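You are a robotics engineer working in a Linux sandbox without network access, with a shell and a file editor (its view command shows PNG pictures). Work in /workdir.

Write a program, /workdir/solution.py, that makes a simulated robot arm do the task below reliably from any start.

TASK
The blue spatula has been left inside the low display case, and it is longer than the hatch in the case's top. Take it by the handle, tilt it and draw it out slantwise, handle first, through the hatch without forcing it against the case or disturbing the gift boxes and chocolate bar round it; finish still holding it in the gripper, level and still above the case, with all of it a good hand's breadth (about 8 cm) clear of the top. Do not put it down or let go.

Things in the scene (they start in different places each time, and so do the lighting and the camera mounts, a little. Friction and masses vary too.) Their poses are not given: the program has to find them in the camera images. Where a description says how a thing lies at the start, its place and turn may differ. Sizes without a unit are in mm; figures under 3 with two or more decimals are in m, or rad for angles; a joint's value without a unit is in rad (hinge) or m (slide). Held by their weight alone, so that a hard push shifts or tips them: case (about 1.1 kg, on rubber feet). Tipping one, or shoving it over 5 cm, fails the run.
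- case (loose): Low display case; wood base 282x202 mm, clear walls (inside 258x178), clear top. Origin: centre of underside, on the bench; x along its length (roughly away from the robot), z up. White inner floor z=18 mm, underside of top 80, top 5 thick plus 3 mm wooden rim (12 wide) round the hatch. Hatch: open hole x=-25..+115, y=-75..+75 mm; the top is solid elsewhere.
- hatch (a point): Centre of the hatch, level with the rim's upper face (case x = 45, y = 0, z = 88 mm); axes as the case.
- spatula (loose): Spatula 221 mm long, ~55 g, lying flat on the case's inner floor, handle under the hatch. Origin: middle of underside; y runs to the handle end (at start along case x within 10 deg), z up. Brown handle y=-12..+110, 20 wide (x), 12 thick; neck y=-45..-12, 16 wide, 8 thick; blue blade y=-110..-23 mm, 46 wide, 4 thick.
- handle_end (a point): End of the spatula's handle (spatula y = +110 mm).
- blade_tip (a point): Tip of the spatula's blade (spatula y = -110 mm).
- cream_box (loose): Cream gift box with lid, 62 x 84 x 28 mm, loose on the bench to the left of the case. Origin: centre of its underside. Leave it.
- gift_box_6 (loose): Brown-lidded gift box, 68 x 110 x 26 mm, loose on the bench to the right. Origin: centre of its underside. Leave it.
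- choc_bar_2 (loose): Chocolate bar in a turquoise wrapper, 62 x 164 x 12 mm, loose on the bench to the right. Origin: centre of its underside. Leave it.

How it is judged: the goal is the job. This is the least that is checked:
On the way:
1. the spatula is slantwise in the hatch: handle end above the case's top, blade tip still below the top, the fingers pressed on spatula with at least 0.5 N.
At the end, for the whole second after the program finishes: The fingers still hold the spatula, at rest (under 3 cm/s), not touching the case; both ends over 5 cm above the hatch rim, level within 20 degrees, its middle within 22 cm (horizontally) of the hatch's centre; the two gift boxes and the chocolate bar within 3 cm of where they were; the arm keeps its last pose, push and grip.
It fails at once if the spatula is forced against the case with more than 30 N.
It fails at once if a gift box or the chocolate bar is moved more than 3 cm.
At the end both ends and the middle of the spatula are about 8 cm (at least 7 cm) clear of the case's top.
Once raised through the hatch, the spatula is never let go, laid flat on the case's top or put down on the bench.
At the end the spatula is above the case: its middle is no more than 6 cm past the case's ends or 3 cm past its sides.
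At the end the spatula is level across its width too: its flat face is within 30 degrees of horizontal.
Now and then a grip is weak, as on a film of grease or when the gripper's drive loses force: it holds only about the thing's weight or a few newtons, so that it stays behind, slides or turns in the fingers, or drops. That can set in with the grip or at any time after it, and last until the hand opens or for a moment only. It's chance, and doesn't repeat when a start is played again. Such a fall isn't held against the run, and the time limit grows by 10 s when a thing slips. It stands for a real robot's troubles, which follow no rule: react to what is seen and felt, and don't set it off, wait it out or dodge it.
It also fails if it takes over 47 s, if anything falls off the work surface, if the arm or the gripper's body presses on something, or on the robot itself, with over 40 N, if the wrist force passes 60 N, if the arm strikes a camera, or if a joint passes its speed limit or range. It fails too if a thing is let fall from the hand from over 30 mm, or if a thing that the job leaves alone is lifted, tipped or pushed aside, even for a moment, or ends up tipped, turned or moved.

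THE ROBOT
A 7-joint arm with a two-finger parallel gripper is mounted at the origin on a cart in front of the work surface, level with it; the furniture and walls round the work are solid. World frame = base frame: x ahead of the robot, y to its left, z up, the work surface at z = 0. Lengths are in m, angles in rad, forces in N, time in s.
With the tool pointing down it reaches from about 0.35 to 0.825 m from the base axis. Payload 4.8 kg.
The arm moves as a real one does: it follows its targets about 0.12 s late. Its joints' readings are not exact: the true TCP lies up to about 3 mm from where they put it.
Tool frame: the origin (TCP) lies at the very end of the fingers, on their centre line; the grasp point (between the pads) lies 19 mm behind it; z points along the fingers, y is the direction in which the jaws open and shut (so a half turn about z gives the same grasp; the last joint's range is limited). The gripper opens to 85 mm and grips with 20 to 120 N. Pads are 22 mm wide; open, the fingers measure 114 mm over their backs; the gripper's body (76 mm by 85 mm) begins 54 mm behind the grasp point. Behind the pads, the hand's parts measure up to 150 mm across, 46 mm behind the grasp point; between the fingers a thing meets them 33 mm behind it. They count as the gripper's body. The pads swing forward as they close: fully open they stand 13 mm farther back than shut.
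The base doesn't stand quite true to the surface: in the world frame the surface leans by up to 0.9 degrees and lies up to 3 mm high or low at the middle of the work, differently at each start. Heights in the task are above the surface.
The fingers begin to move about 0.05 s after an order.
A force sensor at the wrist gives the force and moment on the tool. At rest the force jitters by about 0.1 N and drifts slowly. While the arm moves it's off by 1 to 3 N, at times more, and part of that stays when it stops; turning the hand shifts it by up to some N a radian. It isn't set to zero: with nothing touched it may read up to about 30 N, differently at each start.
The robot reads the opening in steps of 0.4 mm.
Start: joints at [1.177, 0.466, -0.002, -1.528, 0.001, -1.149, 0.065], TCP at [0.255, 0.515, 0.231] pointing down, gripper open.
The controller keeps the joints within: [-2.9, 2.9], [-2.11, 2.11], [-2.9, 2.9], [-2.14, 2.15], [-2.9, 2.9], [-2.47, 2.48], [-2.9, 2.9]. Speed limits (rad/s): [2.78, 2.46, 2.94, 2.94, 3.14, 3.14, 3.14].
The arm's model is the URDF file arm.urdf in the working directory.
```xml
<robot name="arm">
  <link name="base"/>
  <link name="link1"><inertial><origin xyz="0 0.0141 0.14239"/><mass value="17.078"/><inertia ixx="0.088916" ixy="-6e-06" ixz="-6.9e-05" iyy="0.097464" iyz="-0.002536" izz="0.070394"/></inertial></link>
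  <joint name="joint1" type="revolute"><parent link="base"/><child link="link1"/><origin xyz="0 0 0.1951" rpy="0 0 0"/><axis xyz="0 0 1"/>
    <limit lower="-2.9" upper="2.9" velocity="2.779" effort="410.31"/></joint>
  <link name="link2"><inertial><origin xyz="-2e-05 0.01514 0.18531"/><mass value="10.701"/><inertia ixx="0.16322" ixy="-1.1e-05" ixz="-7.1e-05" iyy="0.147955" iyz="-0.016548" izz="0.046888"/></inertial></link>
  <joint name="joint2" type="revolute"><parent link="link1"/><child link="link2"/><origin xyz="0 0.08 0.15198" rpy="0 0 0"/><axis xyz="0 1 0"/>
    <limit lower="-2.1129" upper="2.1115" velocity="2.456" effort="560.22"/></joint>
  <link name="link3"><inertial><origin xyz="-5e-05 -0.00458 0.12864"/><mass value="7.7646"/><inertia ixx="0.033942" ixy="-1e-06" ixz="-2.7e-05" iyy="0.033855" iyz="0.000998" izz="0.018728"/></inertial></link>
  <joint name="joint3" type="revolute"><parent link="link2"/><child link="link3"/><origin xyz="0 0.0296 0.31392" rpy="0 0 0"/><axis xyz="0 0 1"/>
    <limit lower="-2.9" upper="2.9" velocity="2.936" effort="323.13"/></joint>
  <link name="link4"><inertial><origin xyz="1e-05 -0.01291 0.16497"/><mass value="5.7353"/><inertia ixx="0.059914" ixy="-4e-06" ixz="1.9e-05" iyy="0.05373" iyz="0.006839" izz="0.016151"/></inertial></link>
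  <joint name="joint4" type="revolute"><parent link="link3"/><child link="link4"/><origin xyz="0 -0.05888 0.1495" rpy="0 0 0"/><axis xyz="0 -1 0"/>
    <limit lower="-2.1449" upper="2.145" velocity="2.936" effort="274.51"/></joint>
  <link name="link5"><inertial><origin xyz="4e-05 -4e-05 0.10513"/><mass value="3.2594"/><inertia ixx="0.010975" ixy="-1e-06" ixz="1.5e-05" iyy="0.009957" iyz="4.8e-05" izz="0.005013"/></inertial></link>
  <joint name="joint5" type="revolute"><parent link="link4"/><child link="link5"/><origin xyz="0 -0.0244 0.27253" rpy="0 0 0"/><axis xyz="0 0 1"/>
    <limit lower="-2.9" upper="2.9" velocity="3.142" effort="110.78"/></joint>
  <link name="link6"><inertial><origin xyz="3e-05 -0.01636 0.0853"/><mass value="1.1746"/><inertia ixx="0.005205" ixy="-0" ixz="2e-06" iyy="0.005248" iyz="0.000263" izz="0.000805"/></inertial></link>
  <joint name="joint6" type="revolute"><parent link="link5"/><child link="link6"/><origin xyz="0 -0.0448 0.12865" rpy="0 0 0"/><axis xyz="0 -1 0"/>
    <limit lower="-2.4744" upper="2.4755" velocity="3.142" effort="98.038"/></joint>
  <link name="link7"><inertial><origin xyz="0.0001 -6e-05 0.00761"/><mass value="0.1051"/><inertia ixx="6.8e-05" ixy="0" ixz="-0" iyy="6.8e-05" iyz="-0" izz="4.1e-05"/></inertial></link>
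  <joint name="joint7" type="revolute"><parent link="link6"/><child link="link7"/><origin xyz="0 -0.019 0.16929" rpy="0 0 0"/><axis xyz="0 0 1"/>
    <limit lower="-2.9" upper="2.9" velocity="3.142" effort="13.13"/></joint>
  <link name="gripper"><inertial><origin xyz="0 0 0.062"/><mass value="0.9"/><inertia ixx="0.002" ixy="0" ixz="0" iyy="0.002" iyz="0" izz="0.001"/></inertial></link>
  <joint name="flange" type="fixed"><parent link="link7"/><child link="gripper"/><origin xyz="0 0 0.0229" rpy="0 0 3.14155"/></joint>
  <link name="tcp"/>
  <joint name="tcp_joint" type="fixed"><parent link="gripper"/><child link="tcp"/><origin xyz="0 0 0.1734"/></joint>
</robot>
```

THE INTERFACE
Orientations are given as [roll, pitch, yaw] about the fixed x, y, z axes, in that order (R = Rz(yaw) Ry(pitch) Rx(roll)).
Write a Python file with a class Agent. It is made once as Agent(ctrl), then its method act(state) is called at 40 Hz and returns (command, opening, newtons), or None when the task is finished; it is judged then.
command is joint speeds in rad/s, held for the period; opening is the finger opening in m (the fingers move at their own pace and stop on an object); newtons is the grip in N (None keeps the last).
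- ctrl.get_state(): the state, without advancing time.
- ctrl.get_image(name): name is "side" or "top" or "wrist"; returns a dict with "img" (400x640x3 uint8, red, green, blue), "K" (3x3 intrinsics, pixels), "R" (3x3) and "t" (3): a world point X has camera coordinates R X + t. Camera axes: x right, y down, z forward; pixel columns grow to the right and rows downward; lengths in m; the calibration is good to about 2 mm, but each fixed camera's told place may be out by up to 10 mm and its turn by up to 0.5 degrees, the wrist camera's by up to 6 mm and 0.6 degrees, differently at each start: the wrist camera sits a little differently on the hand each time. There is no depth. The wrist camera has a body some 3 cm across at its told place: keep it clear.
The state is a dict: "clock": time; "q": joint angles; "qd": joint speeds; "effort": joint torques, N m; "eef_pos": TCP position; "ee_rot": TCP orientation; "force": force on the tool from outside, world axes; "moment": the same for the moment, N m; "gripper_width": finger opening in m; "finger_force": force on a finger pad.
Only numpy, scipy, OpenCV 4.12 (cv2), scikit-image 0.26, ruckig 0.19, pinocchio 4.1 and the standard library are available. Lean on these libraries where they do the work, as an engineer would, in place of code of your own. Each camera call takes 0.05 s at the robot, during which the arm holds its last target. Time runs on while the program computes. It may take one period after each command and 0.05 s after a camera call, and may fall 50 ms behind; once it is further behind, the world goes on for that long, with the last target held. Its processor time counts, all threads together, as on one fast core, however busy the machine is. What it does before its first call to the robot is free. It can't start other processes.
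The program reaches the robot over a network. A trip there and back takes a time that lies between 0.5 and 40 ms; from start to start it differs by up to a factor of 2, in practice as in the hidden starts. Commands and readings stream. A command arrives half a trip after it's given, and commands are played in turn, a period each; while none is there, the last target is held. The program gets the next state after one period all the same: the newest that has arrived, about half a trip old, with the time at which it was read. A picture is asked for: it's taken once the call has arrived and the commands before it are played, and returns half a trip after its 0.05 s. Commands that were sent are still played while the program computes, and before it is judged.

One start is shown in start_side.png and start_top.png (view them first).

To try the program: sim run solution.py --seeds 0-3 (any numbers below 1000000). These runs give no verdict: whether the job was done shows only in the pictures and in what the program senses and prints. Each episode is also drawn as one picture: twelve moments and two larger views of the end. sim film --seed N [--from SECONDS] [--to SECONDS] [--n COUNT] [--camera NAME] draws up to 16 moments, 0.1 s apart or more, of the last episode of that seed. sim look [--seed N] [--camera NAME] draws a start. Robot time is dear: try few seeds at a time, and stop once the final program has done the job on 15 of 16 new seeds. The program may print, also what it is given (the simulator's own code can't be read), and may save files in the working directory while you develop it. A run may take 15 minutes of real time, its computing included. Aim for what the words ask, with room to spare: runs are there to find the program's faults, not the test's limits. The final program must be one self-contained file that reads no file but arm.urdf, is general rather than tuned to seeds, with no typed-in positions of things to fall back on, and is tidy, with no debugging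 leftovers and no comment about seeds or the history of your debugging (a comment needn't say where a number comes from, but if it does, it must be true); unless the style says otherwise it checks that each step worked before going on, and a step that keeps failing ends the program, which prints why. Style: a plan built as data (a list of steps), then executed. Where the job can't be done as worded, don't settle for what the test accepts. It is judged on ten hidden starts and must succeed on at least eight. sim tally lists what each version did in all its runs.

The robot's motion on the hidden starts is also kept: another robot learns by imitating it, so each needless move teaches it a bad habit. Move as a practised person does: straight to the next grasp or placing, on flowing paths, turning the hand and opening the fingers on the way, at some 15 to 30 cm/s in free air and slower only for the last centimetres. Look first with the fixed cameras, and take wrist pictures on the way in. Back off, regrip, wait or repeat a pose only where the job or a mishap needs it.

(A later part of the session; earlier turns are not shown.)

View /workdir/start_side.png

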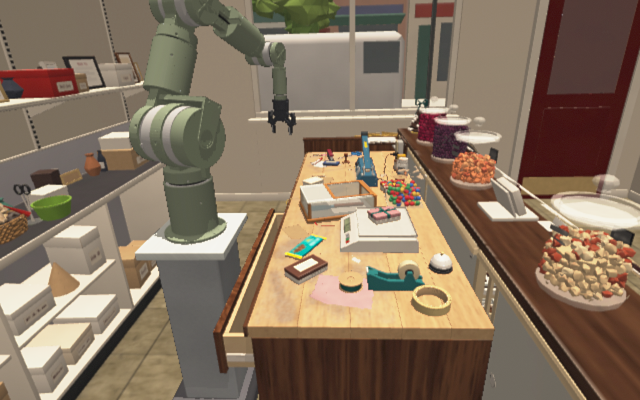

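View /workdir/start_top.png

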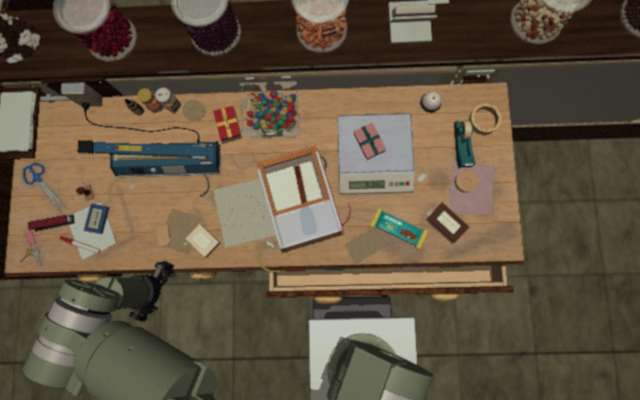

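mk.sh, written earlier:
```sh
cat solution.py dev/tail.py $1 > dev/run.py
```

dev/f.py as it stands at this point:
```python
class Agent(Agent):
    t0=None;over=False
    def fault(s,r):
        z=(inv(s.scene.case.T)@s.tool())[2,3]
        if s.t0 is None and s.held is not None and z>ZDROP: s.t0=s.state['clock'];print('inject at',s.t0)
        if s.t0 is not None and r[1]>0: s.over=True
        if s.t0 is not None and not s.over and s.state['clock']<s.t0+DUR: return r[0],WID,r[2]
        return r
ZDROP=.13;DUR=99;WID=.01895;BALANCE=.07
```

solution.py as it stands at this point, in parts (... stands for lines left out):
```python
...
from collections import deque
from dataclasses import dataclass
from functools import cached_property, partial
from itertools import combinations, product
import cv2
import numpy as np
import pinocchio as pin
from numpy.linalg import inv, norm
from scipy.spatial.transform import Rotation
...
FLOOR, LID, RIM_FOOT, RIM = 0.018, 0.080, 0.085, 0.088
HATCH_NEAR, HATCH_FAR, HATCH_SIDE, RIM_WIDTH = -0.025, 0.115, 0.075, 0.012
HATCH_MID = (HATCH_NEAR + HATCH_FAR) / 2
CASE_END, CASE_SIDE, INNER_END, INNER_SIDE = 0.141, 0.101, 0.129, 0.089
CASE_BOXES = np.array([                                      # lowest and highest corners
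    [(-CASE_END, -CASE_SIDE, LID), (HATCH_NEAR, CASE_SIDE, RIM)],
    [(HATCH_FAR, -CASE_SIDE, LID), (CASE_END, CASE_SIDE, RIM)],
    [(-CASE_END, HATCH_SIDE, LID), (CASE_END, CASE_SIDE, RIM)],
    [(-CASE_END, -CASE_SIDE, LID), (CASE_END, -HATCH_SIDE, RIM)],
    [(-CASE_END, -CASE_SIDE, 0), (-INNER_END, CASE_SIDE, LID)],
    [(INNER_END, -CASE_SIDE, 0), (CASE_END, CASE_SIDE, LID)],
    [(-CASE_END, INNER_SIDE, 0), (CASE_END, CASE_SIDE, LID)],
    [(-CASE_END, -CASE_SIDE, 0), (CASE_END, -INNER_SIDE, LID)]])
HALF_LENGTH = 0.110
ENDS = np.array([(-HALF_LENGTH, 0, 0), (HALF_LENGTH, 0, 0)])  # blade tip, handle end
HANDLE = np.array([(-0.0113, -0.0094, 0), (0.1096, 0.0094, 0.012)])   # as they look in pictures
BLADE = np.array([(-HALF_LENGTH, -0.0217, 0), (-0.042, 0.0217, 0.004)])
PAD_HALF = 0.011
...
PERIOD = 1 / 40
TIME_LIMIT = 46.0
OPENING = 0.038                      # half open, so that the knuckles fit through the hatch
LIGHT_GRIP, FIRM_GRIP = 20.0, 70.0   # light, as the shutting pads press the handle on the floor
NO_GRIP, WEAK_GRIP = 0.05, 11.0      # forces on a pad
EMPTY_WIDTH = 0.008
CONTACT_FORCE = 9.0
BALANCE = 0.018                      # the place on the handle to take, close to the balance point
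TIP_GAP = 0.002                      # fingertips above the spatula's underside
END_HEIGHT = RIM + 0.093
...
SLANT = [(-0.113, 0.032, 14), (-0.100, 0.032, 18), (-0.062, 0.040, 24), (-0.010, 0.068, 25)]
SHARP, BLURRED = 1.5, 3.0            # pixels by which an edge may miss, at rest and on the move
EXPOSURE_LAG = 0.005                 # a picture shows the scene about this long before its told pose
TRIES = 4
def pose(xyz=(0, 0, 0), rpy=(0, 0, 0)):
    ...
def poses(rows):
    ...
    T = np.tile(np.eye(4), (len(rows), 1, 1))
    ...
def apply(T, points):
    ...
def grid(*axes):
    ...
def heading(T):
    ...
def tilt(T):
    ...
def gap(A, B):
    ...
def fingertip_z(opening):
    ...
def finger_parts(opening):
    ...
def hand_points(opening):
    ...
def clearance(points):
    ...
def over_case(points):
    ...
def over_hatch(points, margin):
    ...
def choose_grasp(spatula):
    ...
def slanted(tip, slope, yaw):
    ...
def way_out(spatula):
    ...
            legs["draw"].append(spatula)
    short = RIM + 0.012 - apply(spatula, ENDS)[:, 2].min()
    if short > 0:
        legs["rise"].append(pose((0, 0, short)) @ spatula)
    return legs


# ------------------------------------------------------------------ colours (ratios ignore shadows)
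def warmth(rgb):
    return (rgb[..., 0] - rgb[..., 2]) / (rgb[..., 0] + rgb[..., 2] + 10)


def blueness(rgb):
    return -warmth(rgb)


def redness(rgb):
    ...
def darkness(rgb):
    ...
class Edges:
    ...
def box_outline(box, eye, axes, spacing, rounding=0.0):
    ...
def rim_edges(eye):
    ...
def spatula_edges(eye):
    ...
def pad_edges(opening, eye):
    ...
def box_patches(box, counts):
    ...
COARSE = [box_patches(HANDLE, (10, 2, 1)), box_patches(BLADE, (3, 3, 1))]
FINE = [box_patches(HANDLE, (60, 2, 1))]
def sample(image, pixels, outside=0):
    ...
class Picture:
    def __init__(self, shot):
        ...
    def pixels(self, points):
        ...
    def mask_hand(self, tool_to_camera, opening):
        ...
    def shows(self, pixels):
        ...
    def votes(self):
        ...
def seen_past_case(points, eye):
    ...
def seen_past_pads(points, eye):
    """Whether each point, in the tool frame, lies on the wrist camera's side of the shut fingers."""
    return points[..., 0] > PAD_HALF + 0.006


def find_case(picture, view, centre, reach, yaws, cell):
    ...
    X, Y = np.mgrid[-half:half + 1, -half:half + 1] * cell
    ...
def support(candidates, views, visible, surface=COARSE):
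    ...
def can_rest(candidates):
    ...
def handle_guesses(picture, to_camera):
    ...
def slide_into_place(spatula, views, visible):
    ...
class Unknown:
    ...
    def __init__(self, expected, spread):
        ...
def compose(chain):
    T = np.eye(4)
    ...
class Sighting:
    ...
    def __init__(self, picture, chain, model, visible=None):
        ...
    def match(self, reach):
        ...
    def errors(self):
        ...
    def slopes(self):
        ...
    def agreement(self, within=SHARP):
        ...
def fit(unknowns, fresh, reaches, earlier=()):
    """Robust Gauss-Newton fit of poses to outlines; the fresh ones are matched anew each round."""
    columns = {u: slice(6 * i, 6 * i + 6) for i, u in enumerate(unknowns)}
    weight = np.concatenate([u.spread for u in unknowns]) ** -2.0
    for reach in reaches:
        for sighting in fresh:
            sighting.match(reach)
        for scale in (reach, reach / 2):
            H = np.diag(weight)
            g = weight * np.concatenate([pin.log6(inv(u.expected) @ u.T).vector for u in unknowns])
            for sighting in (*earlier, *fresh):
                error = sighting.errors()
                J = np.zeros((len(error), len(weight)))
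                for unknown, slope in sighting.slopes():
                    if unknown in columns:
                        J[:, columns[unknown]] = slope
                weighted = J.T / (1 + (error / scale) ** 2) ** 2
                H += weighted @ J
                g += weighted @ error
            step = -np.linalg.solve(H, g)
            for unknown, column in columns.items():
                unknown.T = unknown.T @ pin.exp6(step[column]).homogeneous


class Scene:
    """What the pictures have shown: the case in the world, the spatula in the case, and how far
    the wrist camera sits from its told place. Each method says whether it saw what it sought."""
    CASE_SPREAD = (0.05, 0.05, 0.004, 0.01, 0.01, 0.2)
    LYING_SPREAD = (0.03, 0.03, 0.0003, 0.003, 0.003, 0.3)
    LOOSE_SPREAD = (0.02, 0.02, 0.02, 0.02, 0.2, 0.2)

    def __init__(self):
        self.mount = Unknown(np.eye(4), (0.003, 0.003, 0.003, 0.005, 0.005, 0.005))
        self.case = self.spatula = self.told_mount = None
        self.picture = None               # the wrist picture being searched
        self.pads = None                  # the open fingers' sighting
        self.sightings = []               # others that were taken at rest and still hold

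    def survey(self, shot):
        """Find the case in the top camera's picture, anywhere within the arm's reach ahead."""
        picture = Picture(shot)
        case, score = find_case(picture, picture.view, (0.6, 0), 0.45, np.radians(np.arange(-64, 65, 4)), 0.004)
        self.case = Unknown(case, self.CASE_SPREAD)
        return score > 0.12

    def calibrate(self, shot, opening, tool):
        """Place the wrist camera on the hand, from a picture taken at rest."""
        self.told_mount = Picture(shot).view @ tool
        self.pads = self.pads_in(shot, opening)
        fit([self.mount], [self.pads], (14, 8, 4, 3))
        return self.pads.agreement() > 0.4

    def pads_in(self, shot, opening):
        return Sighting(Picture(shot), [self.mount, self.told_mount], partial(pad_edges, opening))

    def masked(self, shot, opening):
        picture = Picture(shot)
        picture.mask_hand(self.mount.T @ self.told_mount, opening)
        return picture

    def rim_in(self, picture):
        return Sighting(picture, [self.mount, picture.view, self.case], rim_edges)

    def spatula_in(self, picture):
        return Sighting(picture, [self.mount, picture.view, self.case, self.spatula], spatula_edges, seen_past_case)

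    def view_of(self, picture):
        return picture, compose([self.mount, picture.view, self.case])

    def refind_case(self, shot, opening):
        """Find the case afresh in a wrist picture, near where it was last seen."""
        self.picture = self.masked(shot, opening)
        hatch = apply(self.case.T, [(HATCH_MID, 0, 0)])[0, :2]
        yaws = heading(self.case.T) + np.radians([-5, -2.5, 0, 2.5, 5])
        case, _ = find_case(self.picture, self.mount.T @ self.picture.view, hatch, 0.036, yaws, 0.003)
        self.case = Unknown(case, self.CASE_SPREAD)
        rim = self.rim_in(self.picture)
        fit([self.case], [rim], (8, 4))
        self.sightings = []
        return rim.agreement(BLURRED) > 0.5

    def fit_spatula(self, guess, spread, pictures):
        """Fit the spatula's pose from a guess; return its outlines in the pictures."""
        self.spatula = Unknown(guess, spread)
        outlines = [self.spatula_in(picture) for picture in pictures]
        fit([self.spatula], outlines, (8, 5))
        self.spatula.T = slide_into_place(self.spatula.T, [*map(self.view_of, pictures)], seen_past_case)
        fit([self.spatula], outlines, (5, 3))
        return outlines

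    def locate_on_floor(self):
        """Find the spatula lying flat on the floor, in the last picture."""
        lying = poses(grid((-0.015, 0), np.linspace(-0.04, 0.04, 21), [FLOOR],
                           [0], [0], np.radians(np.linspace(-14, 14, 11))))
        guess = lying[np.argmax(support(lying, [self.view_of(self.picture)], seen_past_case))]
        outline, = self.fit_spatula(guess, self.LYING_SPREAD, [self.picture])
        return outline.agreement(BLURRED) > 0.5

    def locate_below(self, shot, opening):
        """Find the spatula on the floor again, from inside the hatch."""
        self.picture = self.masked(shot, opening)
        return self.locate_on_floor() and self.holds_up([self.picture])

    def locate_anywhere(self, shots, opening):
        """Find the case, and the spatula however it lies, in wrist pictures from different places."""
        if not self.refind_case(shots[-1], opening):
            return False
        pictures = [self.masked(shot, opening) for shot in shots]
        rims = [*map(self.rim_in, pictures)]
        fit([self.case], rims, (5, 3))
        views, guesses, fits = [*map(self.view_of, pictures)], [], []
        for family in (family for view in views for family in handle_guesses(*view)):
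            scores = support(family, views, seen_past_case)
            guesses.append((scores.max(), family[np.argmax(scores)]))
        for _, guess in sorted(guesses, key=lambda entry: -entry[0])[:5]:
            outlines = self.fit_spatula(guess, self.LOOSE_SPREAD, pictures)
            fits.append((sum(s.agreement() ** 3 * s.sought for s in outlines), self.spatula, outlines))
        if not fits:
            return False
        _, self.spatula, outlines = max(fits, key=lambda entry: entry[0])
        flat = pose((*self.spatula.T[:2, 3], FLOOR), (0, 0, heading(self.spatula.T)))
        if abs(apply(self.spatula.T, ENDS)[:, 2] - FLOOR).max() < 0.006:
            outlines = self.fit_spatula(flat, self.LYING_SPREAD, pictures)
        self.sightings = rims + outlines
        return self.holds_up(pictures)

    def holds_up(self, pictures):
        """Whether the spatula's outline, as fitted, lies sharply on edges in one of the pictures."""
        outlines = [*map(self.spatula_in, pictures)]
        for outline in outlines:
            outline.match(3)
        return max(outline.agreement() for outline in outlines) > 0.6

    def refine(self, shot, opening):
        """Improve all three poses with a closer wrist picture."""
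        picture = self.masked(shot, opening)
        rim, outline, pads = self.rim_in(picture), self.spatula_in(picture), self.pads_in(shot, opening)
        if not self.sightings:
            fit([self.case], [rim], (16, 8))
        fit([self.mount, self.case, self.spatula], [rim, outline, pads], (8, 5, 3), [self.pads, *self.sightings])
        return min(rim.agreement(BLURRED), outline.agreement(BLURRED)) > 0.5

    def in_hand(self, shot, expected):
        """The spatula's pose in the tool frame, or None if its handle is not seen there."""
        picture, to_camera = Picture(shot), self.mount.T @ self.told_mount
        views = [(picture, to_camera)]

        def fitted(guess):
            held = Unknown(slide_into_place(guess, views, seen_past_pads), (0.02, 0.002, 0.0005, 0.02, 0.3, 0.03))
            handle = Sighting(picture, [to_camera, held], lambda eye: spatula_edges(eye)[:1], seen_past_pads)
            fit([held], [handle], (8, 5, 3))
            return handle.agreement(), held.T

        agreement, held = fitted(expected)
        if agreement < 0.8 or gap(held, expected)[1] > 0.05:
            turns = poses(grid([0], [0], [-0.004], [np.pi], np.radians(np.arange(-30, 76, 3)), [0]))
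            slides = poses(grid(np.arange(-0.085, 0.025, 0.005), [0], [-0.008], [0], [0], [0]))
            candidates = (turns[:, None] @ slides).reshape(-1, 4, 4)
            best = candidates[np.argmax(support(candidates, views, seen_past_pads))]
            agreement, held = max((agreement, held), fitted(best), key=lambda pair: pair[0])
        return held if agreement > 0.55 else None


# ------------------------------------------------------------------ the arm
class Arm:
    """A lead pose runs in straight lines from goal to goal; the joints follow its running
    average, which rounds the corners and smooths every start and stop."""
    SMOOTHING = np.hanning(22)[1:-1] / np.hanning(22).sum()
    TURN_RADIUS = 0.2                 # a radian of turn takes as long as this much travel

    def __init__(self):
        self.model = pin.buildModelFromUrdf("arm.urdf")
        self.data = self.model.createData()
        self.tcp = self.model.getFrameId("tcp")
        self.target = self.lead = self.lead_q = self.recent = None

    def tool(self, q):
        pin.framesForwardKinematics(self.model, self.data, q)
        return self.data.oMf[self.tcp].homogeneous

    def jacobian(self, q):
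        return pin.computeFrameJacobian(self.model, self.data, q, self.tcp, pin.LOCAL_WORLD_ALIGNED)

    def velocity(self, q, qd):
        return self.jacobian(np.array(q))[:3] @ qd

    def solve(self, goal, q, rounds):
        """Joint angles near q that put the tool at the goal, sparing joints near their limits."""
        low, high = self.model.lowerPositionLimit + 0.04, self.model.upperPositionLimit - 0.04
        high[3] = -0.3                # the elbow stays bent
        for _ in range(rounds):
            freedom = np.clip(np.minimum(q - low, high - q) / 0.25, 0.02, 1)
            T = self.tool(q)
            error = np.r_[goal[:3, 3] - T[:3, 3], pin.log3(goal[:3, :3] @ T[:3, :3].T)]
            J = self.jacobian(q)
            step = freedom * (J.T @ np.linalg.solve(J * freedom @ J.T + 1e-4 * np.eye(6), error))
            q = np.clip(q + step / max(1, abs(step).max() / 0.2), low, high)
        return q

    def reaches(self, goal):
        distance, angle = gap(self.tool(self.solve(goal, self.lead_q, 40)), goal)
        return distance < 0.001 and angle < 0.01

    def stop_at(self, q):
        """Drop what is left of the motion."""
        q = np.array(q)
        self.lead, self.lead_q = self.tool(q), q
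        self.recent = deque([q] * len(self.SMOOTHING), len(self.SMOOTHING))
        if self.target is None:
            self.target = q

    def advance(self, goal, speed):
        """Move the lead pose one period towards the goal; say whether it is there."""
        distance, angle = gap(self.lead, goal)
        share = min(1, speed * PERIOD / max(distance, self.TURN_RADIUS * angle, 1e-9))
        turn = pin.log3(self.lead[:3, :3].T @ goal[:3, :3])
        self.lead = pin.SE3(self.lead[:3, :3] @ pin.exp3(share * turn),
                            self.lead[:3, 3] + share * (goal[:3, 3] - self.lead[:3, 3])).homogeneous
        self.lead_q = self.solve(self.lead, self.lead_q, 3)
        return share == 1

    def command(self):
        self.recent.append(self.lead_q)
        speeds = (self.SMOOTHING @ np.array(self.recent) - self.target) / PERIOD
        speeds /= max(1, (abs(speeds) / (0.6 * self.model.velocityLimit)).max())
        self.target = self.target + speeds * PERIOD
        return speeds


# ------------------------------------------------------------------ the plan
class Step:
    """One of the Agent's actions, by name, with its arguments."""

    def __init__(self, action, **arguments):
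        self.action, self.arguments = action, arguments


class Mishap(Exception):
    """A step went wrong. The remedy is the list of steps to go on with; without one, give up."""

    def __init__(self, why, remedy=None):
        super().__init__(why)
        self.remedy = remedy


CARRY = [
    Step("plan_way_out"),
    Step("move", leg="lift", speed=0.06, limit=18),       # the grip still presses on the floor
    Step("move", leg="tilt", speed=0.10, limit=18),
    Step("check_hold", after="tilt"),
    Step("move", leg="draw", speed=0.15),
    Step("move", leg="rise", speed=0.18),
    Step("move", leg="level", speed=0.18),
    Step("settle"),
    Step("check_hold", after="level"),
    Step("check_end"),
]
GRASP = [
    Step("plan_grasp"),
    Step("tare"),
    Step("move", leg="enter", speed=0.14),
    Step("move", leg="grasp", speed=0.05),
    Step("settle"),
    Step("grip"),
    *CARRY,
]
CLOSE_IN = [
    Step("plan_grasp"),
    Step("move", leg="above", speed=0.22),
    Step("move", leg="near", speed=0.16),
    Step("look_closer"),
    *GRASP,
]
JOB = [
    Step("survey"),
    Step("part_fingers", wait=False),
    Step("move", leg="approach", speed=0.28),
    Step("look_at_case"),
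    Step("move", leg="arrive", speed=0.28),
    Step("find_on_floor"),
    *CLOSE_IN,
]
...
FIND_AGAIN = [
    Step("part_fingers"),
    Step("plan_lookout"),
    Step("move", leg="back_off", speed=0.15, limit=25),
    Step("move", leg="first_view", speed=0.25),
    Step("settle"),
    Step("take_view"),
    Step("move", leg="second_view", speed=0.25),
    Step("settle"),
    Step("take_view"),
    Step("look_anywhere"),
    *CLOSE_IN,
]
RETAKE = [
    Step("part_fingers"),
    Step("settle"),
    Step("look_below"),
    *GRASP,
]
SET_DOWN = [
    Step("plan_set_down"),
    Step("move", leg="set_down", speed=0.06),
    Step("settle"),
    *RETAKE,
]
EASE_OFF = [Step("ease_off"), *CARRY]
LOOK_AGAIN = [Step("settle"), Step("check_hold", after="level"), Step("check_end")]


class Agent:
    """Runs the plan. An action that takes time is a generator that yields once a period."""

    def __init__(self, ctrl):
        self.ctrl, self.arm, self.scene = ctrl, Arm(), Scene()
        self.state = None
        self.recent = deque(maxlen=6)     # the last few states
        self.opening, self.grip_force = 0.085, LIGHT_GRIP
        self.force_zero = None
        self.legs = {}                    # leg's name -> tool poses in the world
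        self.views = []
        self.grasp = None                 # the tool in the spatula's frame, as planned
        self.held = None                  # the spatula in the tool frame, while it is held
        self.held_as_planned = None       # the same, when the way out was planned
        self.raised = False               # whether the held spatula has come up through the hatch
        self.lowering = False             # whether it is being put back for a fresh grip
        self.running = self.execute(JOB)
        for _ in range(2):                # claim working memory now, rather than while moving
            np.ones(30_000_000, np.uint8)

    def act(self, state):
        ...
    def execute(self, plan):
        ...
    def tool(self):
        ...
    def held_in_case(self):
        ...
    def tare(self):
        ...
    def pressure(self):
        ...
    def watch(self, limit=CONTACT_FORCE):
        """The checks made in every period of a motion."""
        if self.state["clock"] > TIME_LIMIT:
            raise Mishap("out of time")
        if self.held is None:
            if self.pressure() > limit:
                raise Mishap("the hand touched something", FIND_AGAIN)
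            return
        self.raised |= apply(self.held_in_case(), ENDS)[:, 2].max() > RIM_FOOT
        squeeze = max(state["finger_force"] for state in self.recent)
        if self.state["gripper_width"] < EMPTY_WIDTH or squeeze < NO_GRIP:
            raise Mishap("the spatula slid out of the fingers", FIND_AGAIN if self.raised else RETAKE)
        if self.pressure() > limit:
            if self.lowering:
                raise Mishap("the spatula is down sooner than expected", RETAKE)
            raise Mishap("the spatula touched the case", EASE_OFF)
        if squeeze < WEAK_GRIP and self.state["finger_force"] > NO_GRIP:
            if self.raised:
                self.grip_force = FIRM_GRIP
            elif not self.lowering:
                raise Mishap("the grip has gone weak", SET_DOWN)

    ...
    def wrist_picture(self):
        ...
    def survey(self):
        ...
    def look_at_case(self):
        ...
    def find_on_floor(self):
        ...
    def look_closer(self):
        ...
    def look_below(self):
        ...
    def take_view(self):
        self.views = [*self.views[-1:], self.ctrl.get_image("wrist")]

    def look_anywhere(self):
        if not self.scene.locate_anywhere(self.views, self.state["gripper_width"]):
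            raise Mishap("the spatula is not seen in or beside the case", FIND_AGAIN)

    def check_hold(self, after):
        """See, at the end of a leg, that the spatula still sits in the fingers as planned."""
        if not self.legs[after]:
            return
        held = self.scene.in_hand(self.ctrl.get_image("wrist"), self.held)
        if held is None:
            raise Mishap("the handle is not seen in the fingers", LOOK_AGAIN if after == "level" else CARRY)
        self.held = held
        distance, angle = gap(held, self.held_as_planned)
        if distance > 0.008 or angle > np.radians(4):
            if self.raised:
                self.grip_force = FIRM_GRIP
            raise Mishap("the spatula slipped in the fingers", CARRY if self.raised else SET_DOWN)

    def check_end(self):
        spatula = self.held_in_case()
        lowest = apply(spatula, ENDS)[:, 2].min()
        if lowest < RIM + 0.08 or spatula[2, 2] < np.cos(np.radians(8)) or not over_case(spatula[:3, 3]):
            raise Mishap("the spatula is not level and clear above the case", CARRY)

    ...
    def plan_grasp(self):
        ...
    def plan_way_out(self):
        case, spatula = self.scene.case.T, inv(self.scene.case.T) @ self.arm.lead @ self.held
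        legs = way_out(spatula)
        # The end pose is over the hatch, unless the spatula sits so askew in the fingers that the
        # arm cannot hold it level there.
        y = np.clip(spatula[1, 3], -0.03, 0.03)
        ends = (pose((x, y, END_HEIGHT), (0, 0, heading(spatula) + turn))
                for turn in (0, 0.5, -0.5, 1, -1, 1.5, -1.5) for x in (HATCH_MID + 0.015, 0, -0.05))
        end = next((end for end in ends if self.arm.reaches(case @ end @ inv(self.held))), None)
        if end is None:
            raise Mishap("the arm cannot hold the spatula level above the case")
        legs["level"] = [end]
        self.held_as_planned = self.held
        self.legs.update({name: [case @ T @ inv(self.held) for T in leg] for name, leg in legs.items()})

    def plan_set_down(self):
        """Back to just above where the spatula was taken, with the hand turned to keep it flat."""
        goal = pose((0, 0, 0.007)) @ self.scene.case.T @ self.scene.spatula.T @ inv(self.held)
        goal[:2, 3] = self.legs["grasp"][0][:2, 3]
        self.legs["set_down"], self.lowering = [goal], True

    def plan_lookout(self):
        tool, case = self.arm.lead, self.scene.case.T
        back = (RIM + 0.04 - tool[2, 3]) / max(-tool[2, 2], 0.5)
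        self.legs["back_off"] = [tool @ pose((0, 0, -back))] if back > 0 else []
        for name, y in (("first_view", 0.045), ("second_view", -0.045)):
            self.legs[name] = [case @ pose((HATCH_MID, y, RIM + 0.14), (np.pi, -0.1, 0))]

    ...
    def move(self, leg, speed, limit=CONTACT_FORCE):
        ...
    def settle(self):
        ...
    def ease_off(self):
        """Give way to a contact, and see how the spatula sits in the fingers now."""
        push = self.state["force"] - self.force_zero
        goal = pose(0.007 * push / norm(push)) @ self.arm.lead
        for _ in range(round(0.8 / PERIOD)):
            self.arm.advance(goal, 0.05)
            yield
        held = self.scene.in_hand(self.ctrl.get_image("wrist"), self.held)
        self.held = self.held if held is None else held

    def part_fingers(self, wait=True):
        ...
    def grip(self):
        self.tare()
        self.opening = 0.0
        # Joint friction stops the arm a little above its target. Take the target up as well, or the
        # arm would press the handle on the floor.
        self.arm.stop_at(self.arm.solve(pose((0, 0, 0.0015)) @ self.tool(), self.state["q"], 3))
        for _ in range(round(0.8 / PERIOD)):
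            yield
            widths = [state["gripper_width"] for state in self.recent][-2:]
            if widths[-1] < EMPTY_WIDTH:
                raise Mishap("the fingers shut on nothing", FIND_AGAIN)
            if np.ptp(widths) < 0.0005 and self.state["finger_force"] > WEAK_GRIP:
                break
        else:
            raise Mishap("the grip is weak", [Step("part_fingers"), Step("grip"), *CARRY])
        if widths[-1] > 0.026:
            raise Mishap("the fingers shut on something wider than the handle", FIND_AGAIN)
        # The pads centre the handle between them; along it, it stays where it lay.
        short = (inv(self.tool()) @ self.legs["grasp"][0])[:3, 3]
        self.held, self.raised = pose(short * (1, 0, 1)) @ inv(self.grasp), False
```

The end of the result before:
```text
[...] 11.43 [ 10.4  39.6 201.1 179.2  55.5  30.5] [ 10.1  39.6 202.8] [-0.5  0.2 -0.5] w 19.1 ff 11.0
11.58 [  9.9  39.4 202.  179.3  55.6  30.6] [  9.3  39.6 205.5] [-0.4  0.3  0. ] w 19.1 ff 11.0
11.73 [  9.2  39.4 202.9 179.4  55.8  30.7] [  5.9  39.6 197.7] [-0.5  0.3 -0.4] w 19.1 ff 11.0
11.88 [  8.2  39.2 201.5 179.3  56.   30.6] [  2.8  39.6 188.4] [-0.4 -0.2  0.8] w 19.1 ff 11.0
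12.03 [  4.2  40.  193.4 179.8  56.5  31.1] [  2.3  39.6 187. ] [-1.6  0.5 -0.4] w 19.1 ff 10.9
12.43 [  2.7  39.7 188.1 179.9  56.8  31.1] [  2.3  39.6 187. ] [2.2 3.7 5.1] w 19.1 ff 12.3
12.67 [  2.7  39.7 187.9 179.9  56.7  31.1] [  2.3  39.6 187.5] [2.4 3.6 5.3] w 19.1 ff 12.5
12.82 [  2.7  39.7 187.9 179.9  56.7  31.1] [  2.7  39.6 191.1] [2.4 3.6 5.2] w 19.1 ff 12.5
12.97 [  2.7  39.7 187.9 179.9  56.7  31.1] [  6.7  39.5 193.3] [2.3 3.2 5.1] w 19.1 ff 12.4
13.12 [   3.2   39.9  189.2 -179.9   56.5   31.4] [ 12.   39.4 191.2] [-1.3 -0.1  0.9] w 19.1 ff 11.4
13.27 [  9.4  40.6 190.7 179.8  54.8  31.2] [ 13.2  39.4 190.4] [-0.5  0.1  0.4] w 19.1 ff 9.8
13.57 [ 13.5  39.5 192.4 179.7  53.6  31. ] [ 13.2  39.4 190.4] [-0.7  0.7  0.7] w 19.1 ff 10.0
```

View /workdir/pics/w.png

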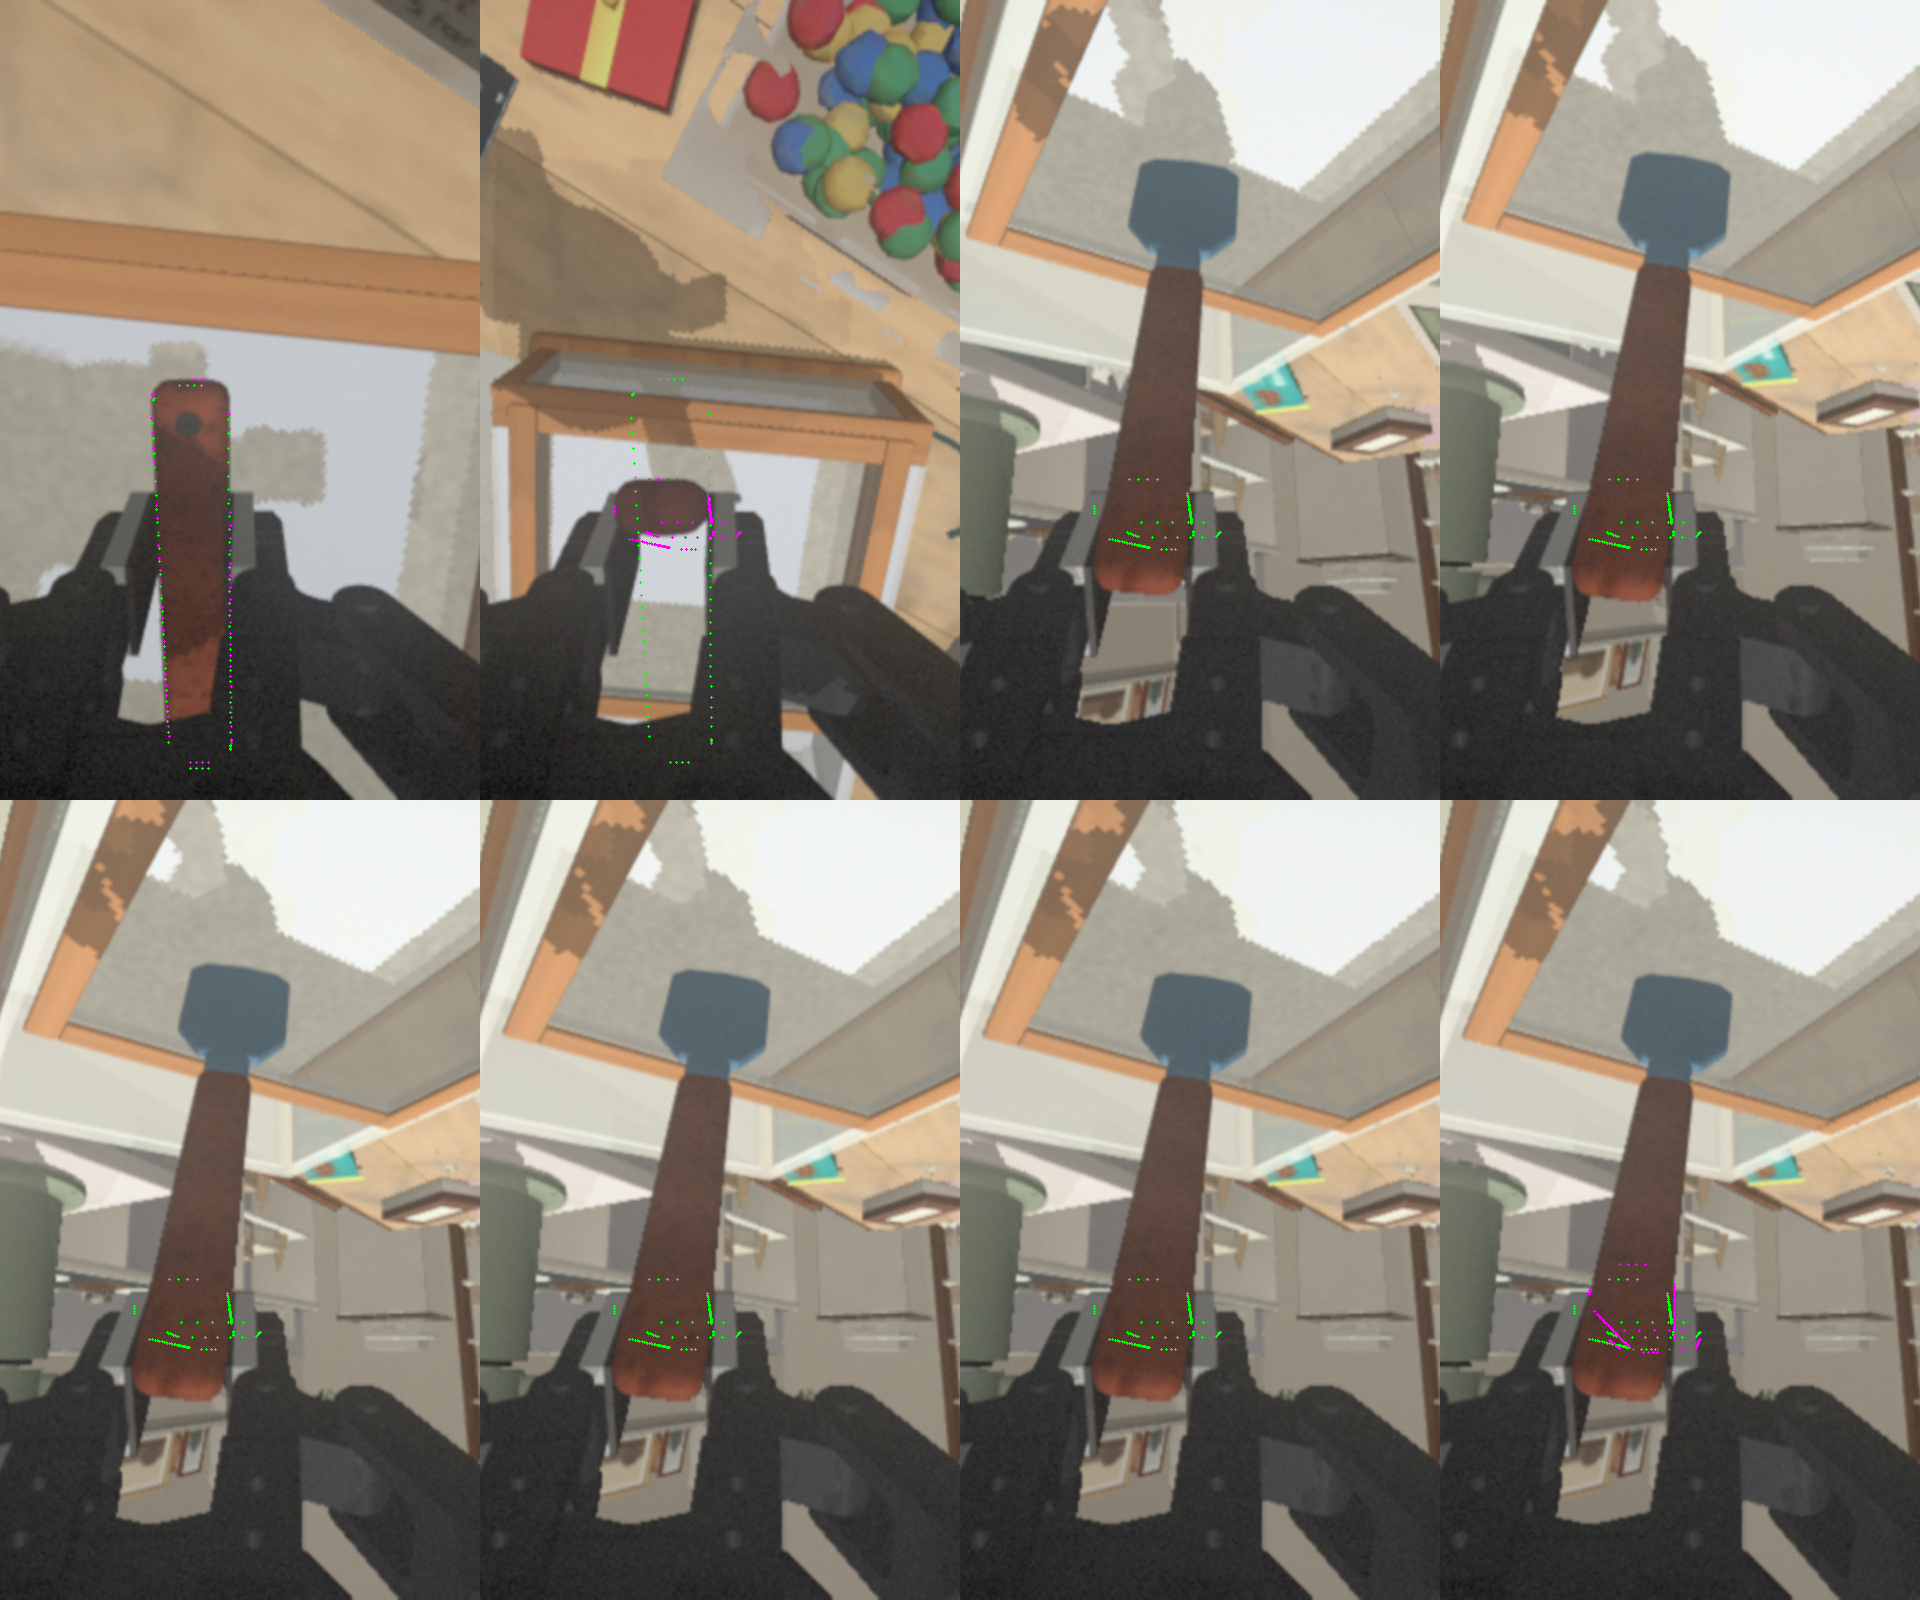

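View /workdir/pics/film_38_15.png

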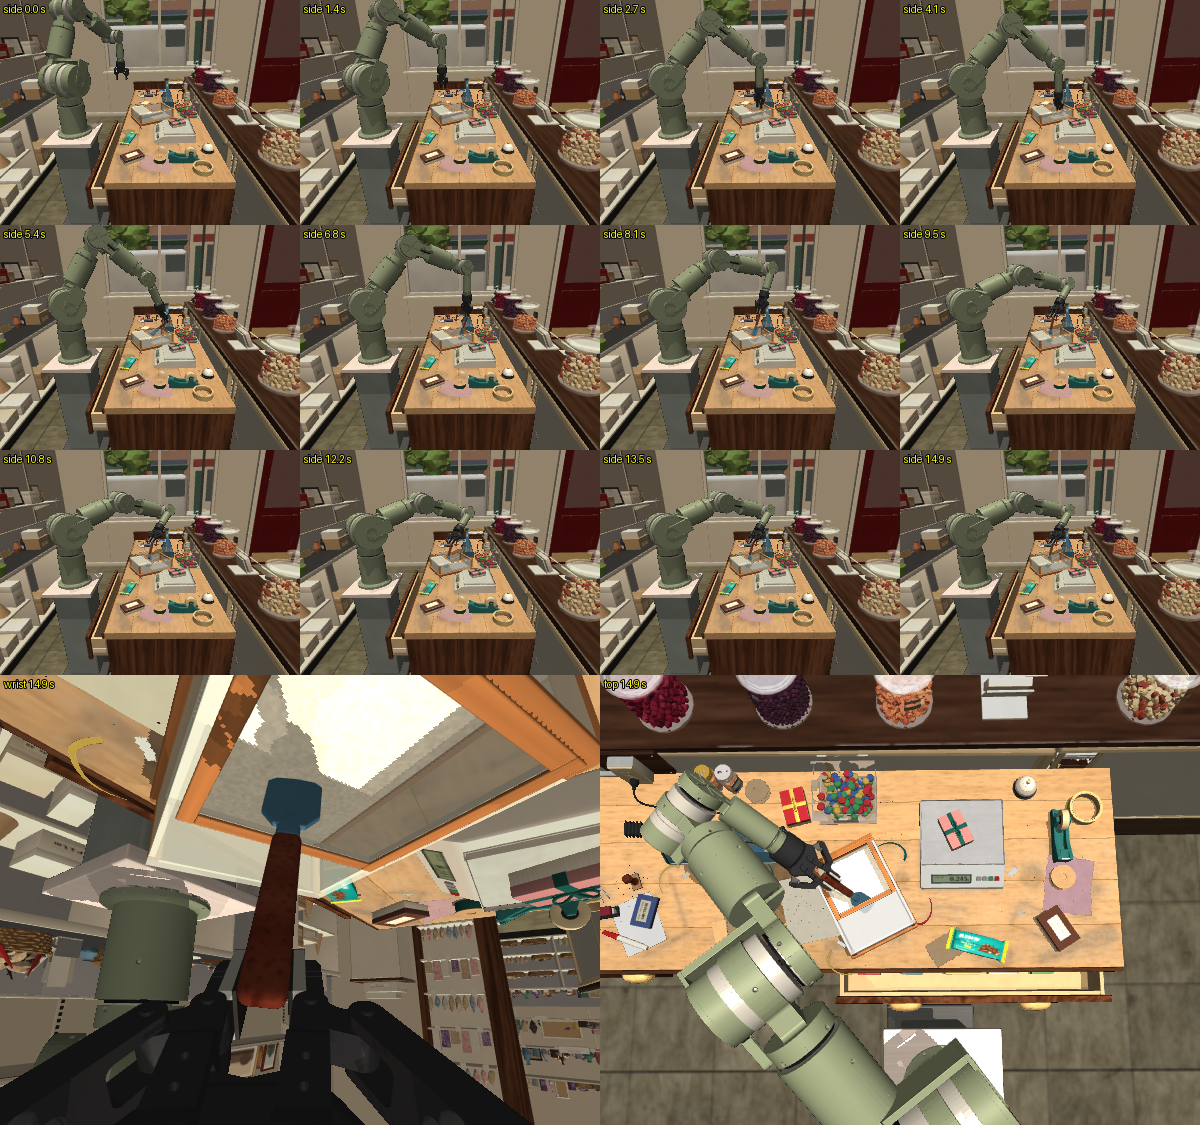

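```bash
cd /workdir; python3 - <<'E'
s=open('solution.py').read()
def rep(a,b):
    global s
    assert s.count(a)==1,(s.count(a),a)
    s=s.replace(a,b)
rep('''    """Whether each point, in the tool frame, lies on the wrist camera's side of the shut fingers."""
    return points[..., 0] > PAD_HALF + 0.006
''','''    """Whether each point, in the tool frame, is before the shut fingers or shows beyond their tips."""
    at_tips = eye[0] + (points[..., 0] - eye[0]) * eye[2] / np.minimum(eye[2] - points[..., 2], -0.01)
    return np.maximum(points[..., 0], at_tips) > PAD_HALF + 0.006
''')
rep("np.arange(-30, 76, 3)","np.arange(-30, 115, 3)")
rep('''

# ------------------------------------------------------------------ colours''','''

def way_back(spatula, slope):
    """Poses that take the spatula down through the hatch at a slope, and how it will then lean."""
    tip = apply(spatula, ENDS)[0]
    x, z, _ = SLANT[-1]
    landing = (max(x - (z - FLOOR) / np.tan(slope), SLANT[-2][0]), 0, FLOOR + 0.006)
    tips = [(x, 0, height) for height in (RIM + 0.025, z) if tip[2] > height - 0.02] + [landing]
    leaning = np.arctan2(RIM + 0.008 - landing[2], HATCH_FAR - landing[0])
    return [slanted(place, slope, 0) for place in tips], slanted(landing, leaning, 0)


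# ------------------------------------------------------------------ colours''')
rep('''EASE_OFF = [''','''PUT_BACK = [
    Step("plan_put_back"),
    Step("move", leg="put_back", speed=0.10),
    Step("move", leg="lean", speed=0.06),
    Step("settle"),
    *FIND_AGAIN,
]
EASE_OFF = [''')
rep('''EASE_OFF = [Step("ease_off"), *CARRY]
LOOK_AGAIN = [Step("settle"), Step("check_hold", after="level"), Step("check_end")]
''','''EASE_OFF = [Step("ease_off"), Step("check_hold"), *CARRY]
''')
rep('''    Step("check_hold", after="level"),
''','''    Step("check_hold"),
''')
a=s.index("    def check_hold");b=s.index("    def check_end")
s=s[:a]+'''    def check_hold(self, after=None):
        """See that the spatula still sits in the fingers as planned (after a leg, if it was moved)."""
        if after and not self.legs[after]:
            return
        held = self.scene.in_hand(self.ctrl.get_image("wrist"), self.held)
        if held is None:
            raise Mishap("the handle is not seen in the fingers", self.remedy_for_slip())
        self.held = held
        distance, angle = gap(held, self.held_as_planned)
        if distance > 0.008 or angle > np.radians(4):
            raise Mishap("the spatula slipped in the fingers", self.remedy_for_slip())

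    def remedy_for_slip(self):
        """While the spatula is inside, take it afresh. Once it is up, squeeze and go on with it as
        it sits; only if it keeps slipping, put it back in the hatch for a fresh grip."""
        if not self.raised:
            return SET_DOWN
        self.slips += 1
        self.grip_force = FIRM_GRIP
        return CARRY if self.slips <= 2 else PUT_BACK

'''+s[b:]
rep('''    def plan_lookout''','''    def plan_put_back(self):
        """Down through the hatch, then on until the spatula, pivoting on its tip, leans on the rim."""
        case = self.scene.case.T
        hanging = pose(rpy=(np.pi, 0, 0)) @ self.held
        slope = np.clip(np.arctan2(hanging[2, 0], hanging[0, 0]), np.radians(25), np.radians(60))
        route, leaning = way_back(self.held_in_case(), slope)
        self.legs["put_back"] = [case @ T @ inv(self.held) for T in route]
        goal = self.legs["put_back"][-1].copy()
        goal[:3, 3] = (case @ leaning @ inv(self.held))[:3, 3]
        self.legs["lean"], self.lowering, self.grip_force = [goal], True, LIGHT_GRIP

    def plan_lookout''')
rep('''raise Mishap("the spatula is down sooner than expected", RETAKE)''','''raise Mishap("the spatula is down sooner than expected", FIND_AGAIN if self.raised else RETAKE)''')
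rep('''        if squeeze < WEAK_GRIP and self.state["finger_force"] > NO_GRIP:
            if self.raised:
                self.grip_force = FIRM_GRIP
            elif not self.lowering:
                raise Mishap("the grip has gone weak", SET_DOWN)
''','''        if squeeze < WEAK_GRIP and self.state["finger_force"] > NO_GRIP and not self.lowering:
            if not self.raised:
                raise Mishap("the grip has gone weak", SET_DOWN)
            self.grip_force = FIRM_GRIP
''')
rep('''        self.lowering = False             #''','''        self.slips = 0                    # how often it has slipped since
        self.lowering = False             #''')
rep("self.held, self.raised = pose(short * (1, 0, 1)) @ inv(self.grasp), False","self.held, self.raised, self.slips = pose(short * (1, 0, 1)) @ inv(self.grasp), False, 0")
rep('''        held = self.scene.in_hand(self.ctrl.get_image("wrist"), self.held)
        self.held = self.held if held is None else held
''','')
rep('''"""Give way to a contact, and see how the spatula sits in the fingers now."""''','''"""Give way to a contact."""''')
rep("        ends = (pose((x, y, END_HEIGHT),","        ends = (pose((x, y, END_HEIGHT + 0.02 * self.slips),")
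open('solution.py','w').write(s)
E
(cat dev/weak.py; echo "ZDROP=.13;DUR=99;WID=.01895;BALANCE=.07") > dev/f.py; sh dev/mk.sh dev/f.py; sim run dev/run.py --seeds 15; (cat dev/weak.py; echo "ZDROP=.10;DUR=99;WID=.01902;BALANCE=.04") > dev/f.py; sh dev/mk.sh dev/f.py; sim run dev/run.py --seeds 17
```

```text
seed 15: ran (40.17 s, 1.29 s of it while the program computed)
  peaks (forces smoothed over 0.04 s; joint_speed as a share of its limit): {'wrist_N': 29.38, 'joint_speed': 0.43}
  printed:
     1.70 locate_on_floor True M [-5.2, -0.6, -4.8, -0.0, -0.1, 0.0] C [516.4, 217.7, -0.9, -0.0, 0.5, 25.5] S [-8.6, 0.8, 18.0, 0.0, 0.0, 7.2] [] 0.021
     2.25 refine True M [-5.1, -0.7, -4.9, -0.0, -0.2, 0.0] C [516.8, 218.8, -2.6, 0.1, 0.2, 25.8] S [-9.8, 2.9, 18.0, 0.0, 0.0, 5.5] [] 0.024
     4.41 in_hand [2.6, -0.1, 0.0, 0.0, -1.7, -0.1] ff 20 w 0.0184 0.012
    inject at 5.2833
     6.51 in_hand [36.9, -0.0, -53.3, 0.3, -54.3, -0.4] ff 1 w 0.0188 0.032
    6.5 s, check_hold: the spatula slipped in the fingers
    8.6 s, settle: the spatula touched the case
     9.44 in_hand [55.3, 2.2, 18.6, -2.6, 65.5, -2.5] ff 1 w 0.0192 0.036
    9.4 s, check_hold: the spatula slipped in the fingers
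     11.62 in_hand None ff 1 w 0.0192 0.032
    11.6 s, check_hold: the handle is not seen in the fingers
    12.7 s, move: the spatula is down sooner than expected
     14.87 locate_anywhere True M [-5.1, -0.7, -4.9, -0.0, -0.2, 0.0] C [515.4, 219.0, 0.3, 0.2, 0.1, 25.4] S [28.5, 1.8, 62.8, -1.2, -22.9, -166.7] [1.0, 0.94, 0.89, 0.93] 1.440
     18.38 refine True M [-4.9, -1.0, -4.3, -0.2, -0.2, 0.1] C [515.2, 219.2, 0.8, 0.5, 0.7, 25.3] S [28.6, 1.7, 62.3, -1.3, -22.7, -166.9] [0.99, 0.89, 0.89, 0.92] 0.032
     21.62 in_hand None ff 22 w 0.0180 0.040
    21.6 s, check_hold: the handle is not seen in the fingers
     22.50 in_hand [-3.5, -0.2, -18.5, 0.1, -13.1, -0.1] ff 69 w 0.0157 0.036
    22.5 s, check_hold: the spatula slipped in the fingers
     23.91 in_hand [21.8, 0.7, 0.1, -0.1, -1.1, -1.4] ff 68 w 0.0157 0.032
    23.9 s, check_hold: the spatula slipped in the fingers
    32.2 s, settle: the spatula is down sooner than expected
     34.99 locate_anywhere True M [-4.9, -1.0, -4.3, -0.2, -0.2, 0.1] C [516.5, 219.2, 0.8, 0.2, 0.0, 25.5] S [7.1, -2.5, 87.0, 0.2, 0.6, 1.3] [0.98, 0.93, 1.0, 0.99] 1.232
     36.17 refine True M [-6.0, -1.3, -4.9, -0.3, 0.2, 0.2] C [515.4, 220.9, -0.1, 0.5, 0.3, 25.6] S [7.1, -2.4, 87.4, 0.9, 0.3, 1.1] [0.95, 0.85, 1.0, 0.98] 0.028
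     38.78 in_hand [0.9, -0.2, 0.0, -0.0, -1.0, 0.1] ff 22 w 0.0180 0.012
    38.8 s: done, the spatula is held level above the case
    tag 785129741 max pressure 32.3 grasp [70.0, 0.0, 2.0, 180.0, -0.0, 0.0]
seed 15 drawn, picture: /workdir/pics/film_39_15.png
1 run
seed 17: ran (14.62 s, 1.25 s of it while the program computed)
  peaks (forces smoothed over 0.04 s; joint_speed as a share of its limit): {'wrist_N': 8.56, 'joint_speed': 0.44}
  printed:
     1.73 locate_on_floor True M [-0.8, -3.2, -6.0, 0.0, 0.0, 0.3] C [516.2, 213.2, 1.6, -0.7, -0.1, 8.8] S [-9.6, -1.8, 18.1, -0.0, -0.0, 2.0] [] 0.026
     2.28 refine True M [-0.9, -3.1, -6.2, 0.1, 0.0, 0.3] C [516.6, 214.7, 3.2, -0.1, -0.3, 8.9] S [-10.3, -2.7, 18.1, 0.0, 0.0, 2.0] [] 0.028
     4.42 in_hand [0.7, -0.1, -0.0, 0.0, 1.0, 0.1] ff 21 w 0.0184 0.024
    inject at 5.125
    5.5 s, move: the spatula slid out of the fingers
     7.88 locate_anywhere True M [-0.9, -3.1, -6.2, 0.1, 0.0, 0.3] C [517.1, 213.9, 2.7, 0.1, -0.5, 8.8] S [29.3, 4.1, 55.3, -0.2, -19.3, 1.9] [0.98, 0.97, 0.99, 0.95] 1.720
     9.82 refine True M [-0.7, -3.0, -6.3, 0.1, -0.0, 0.3] C [517.1, 213.6, 3.0, -0.0, -0.5, 8.8] S [29.1, 4.0, 55.2, -0.3, -19.2, 2.1] [0.98, 0.97, 0.99, 0.95] 0.020
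     13.21 in_hand [0.3, -0.0, -0.0, 0.0, -0.2, -0.1] ff 23 w 0.0180 0.012
    13.2 s: done, the spatula is held level above the case
    tag 878415614 max pressure 9.6 grasp [40.0, 0.0, 5.6, 180.0, 19.2, 0.0]
seed 17 drawn, picture: /workdir/pics/film_40_17.png
1 run
```

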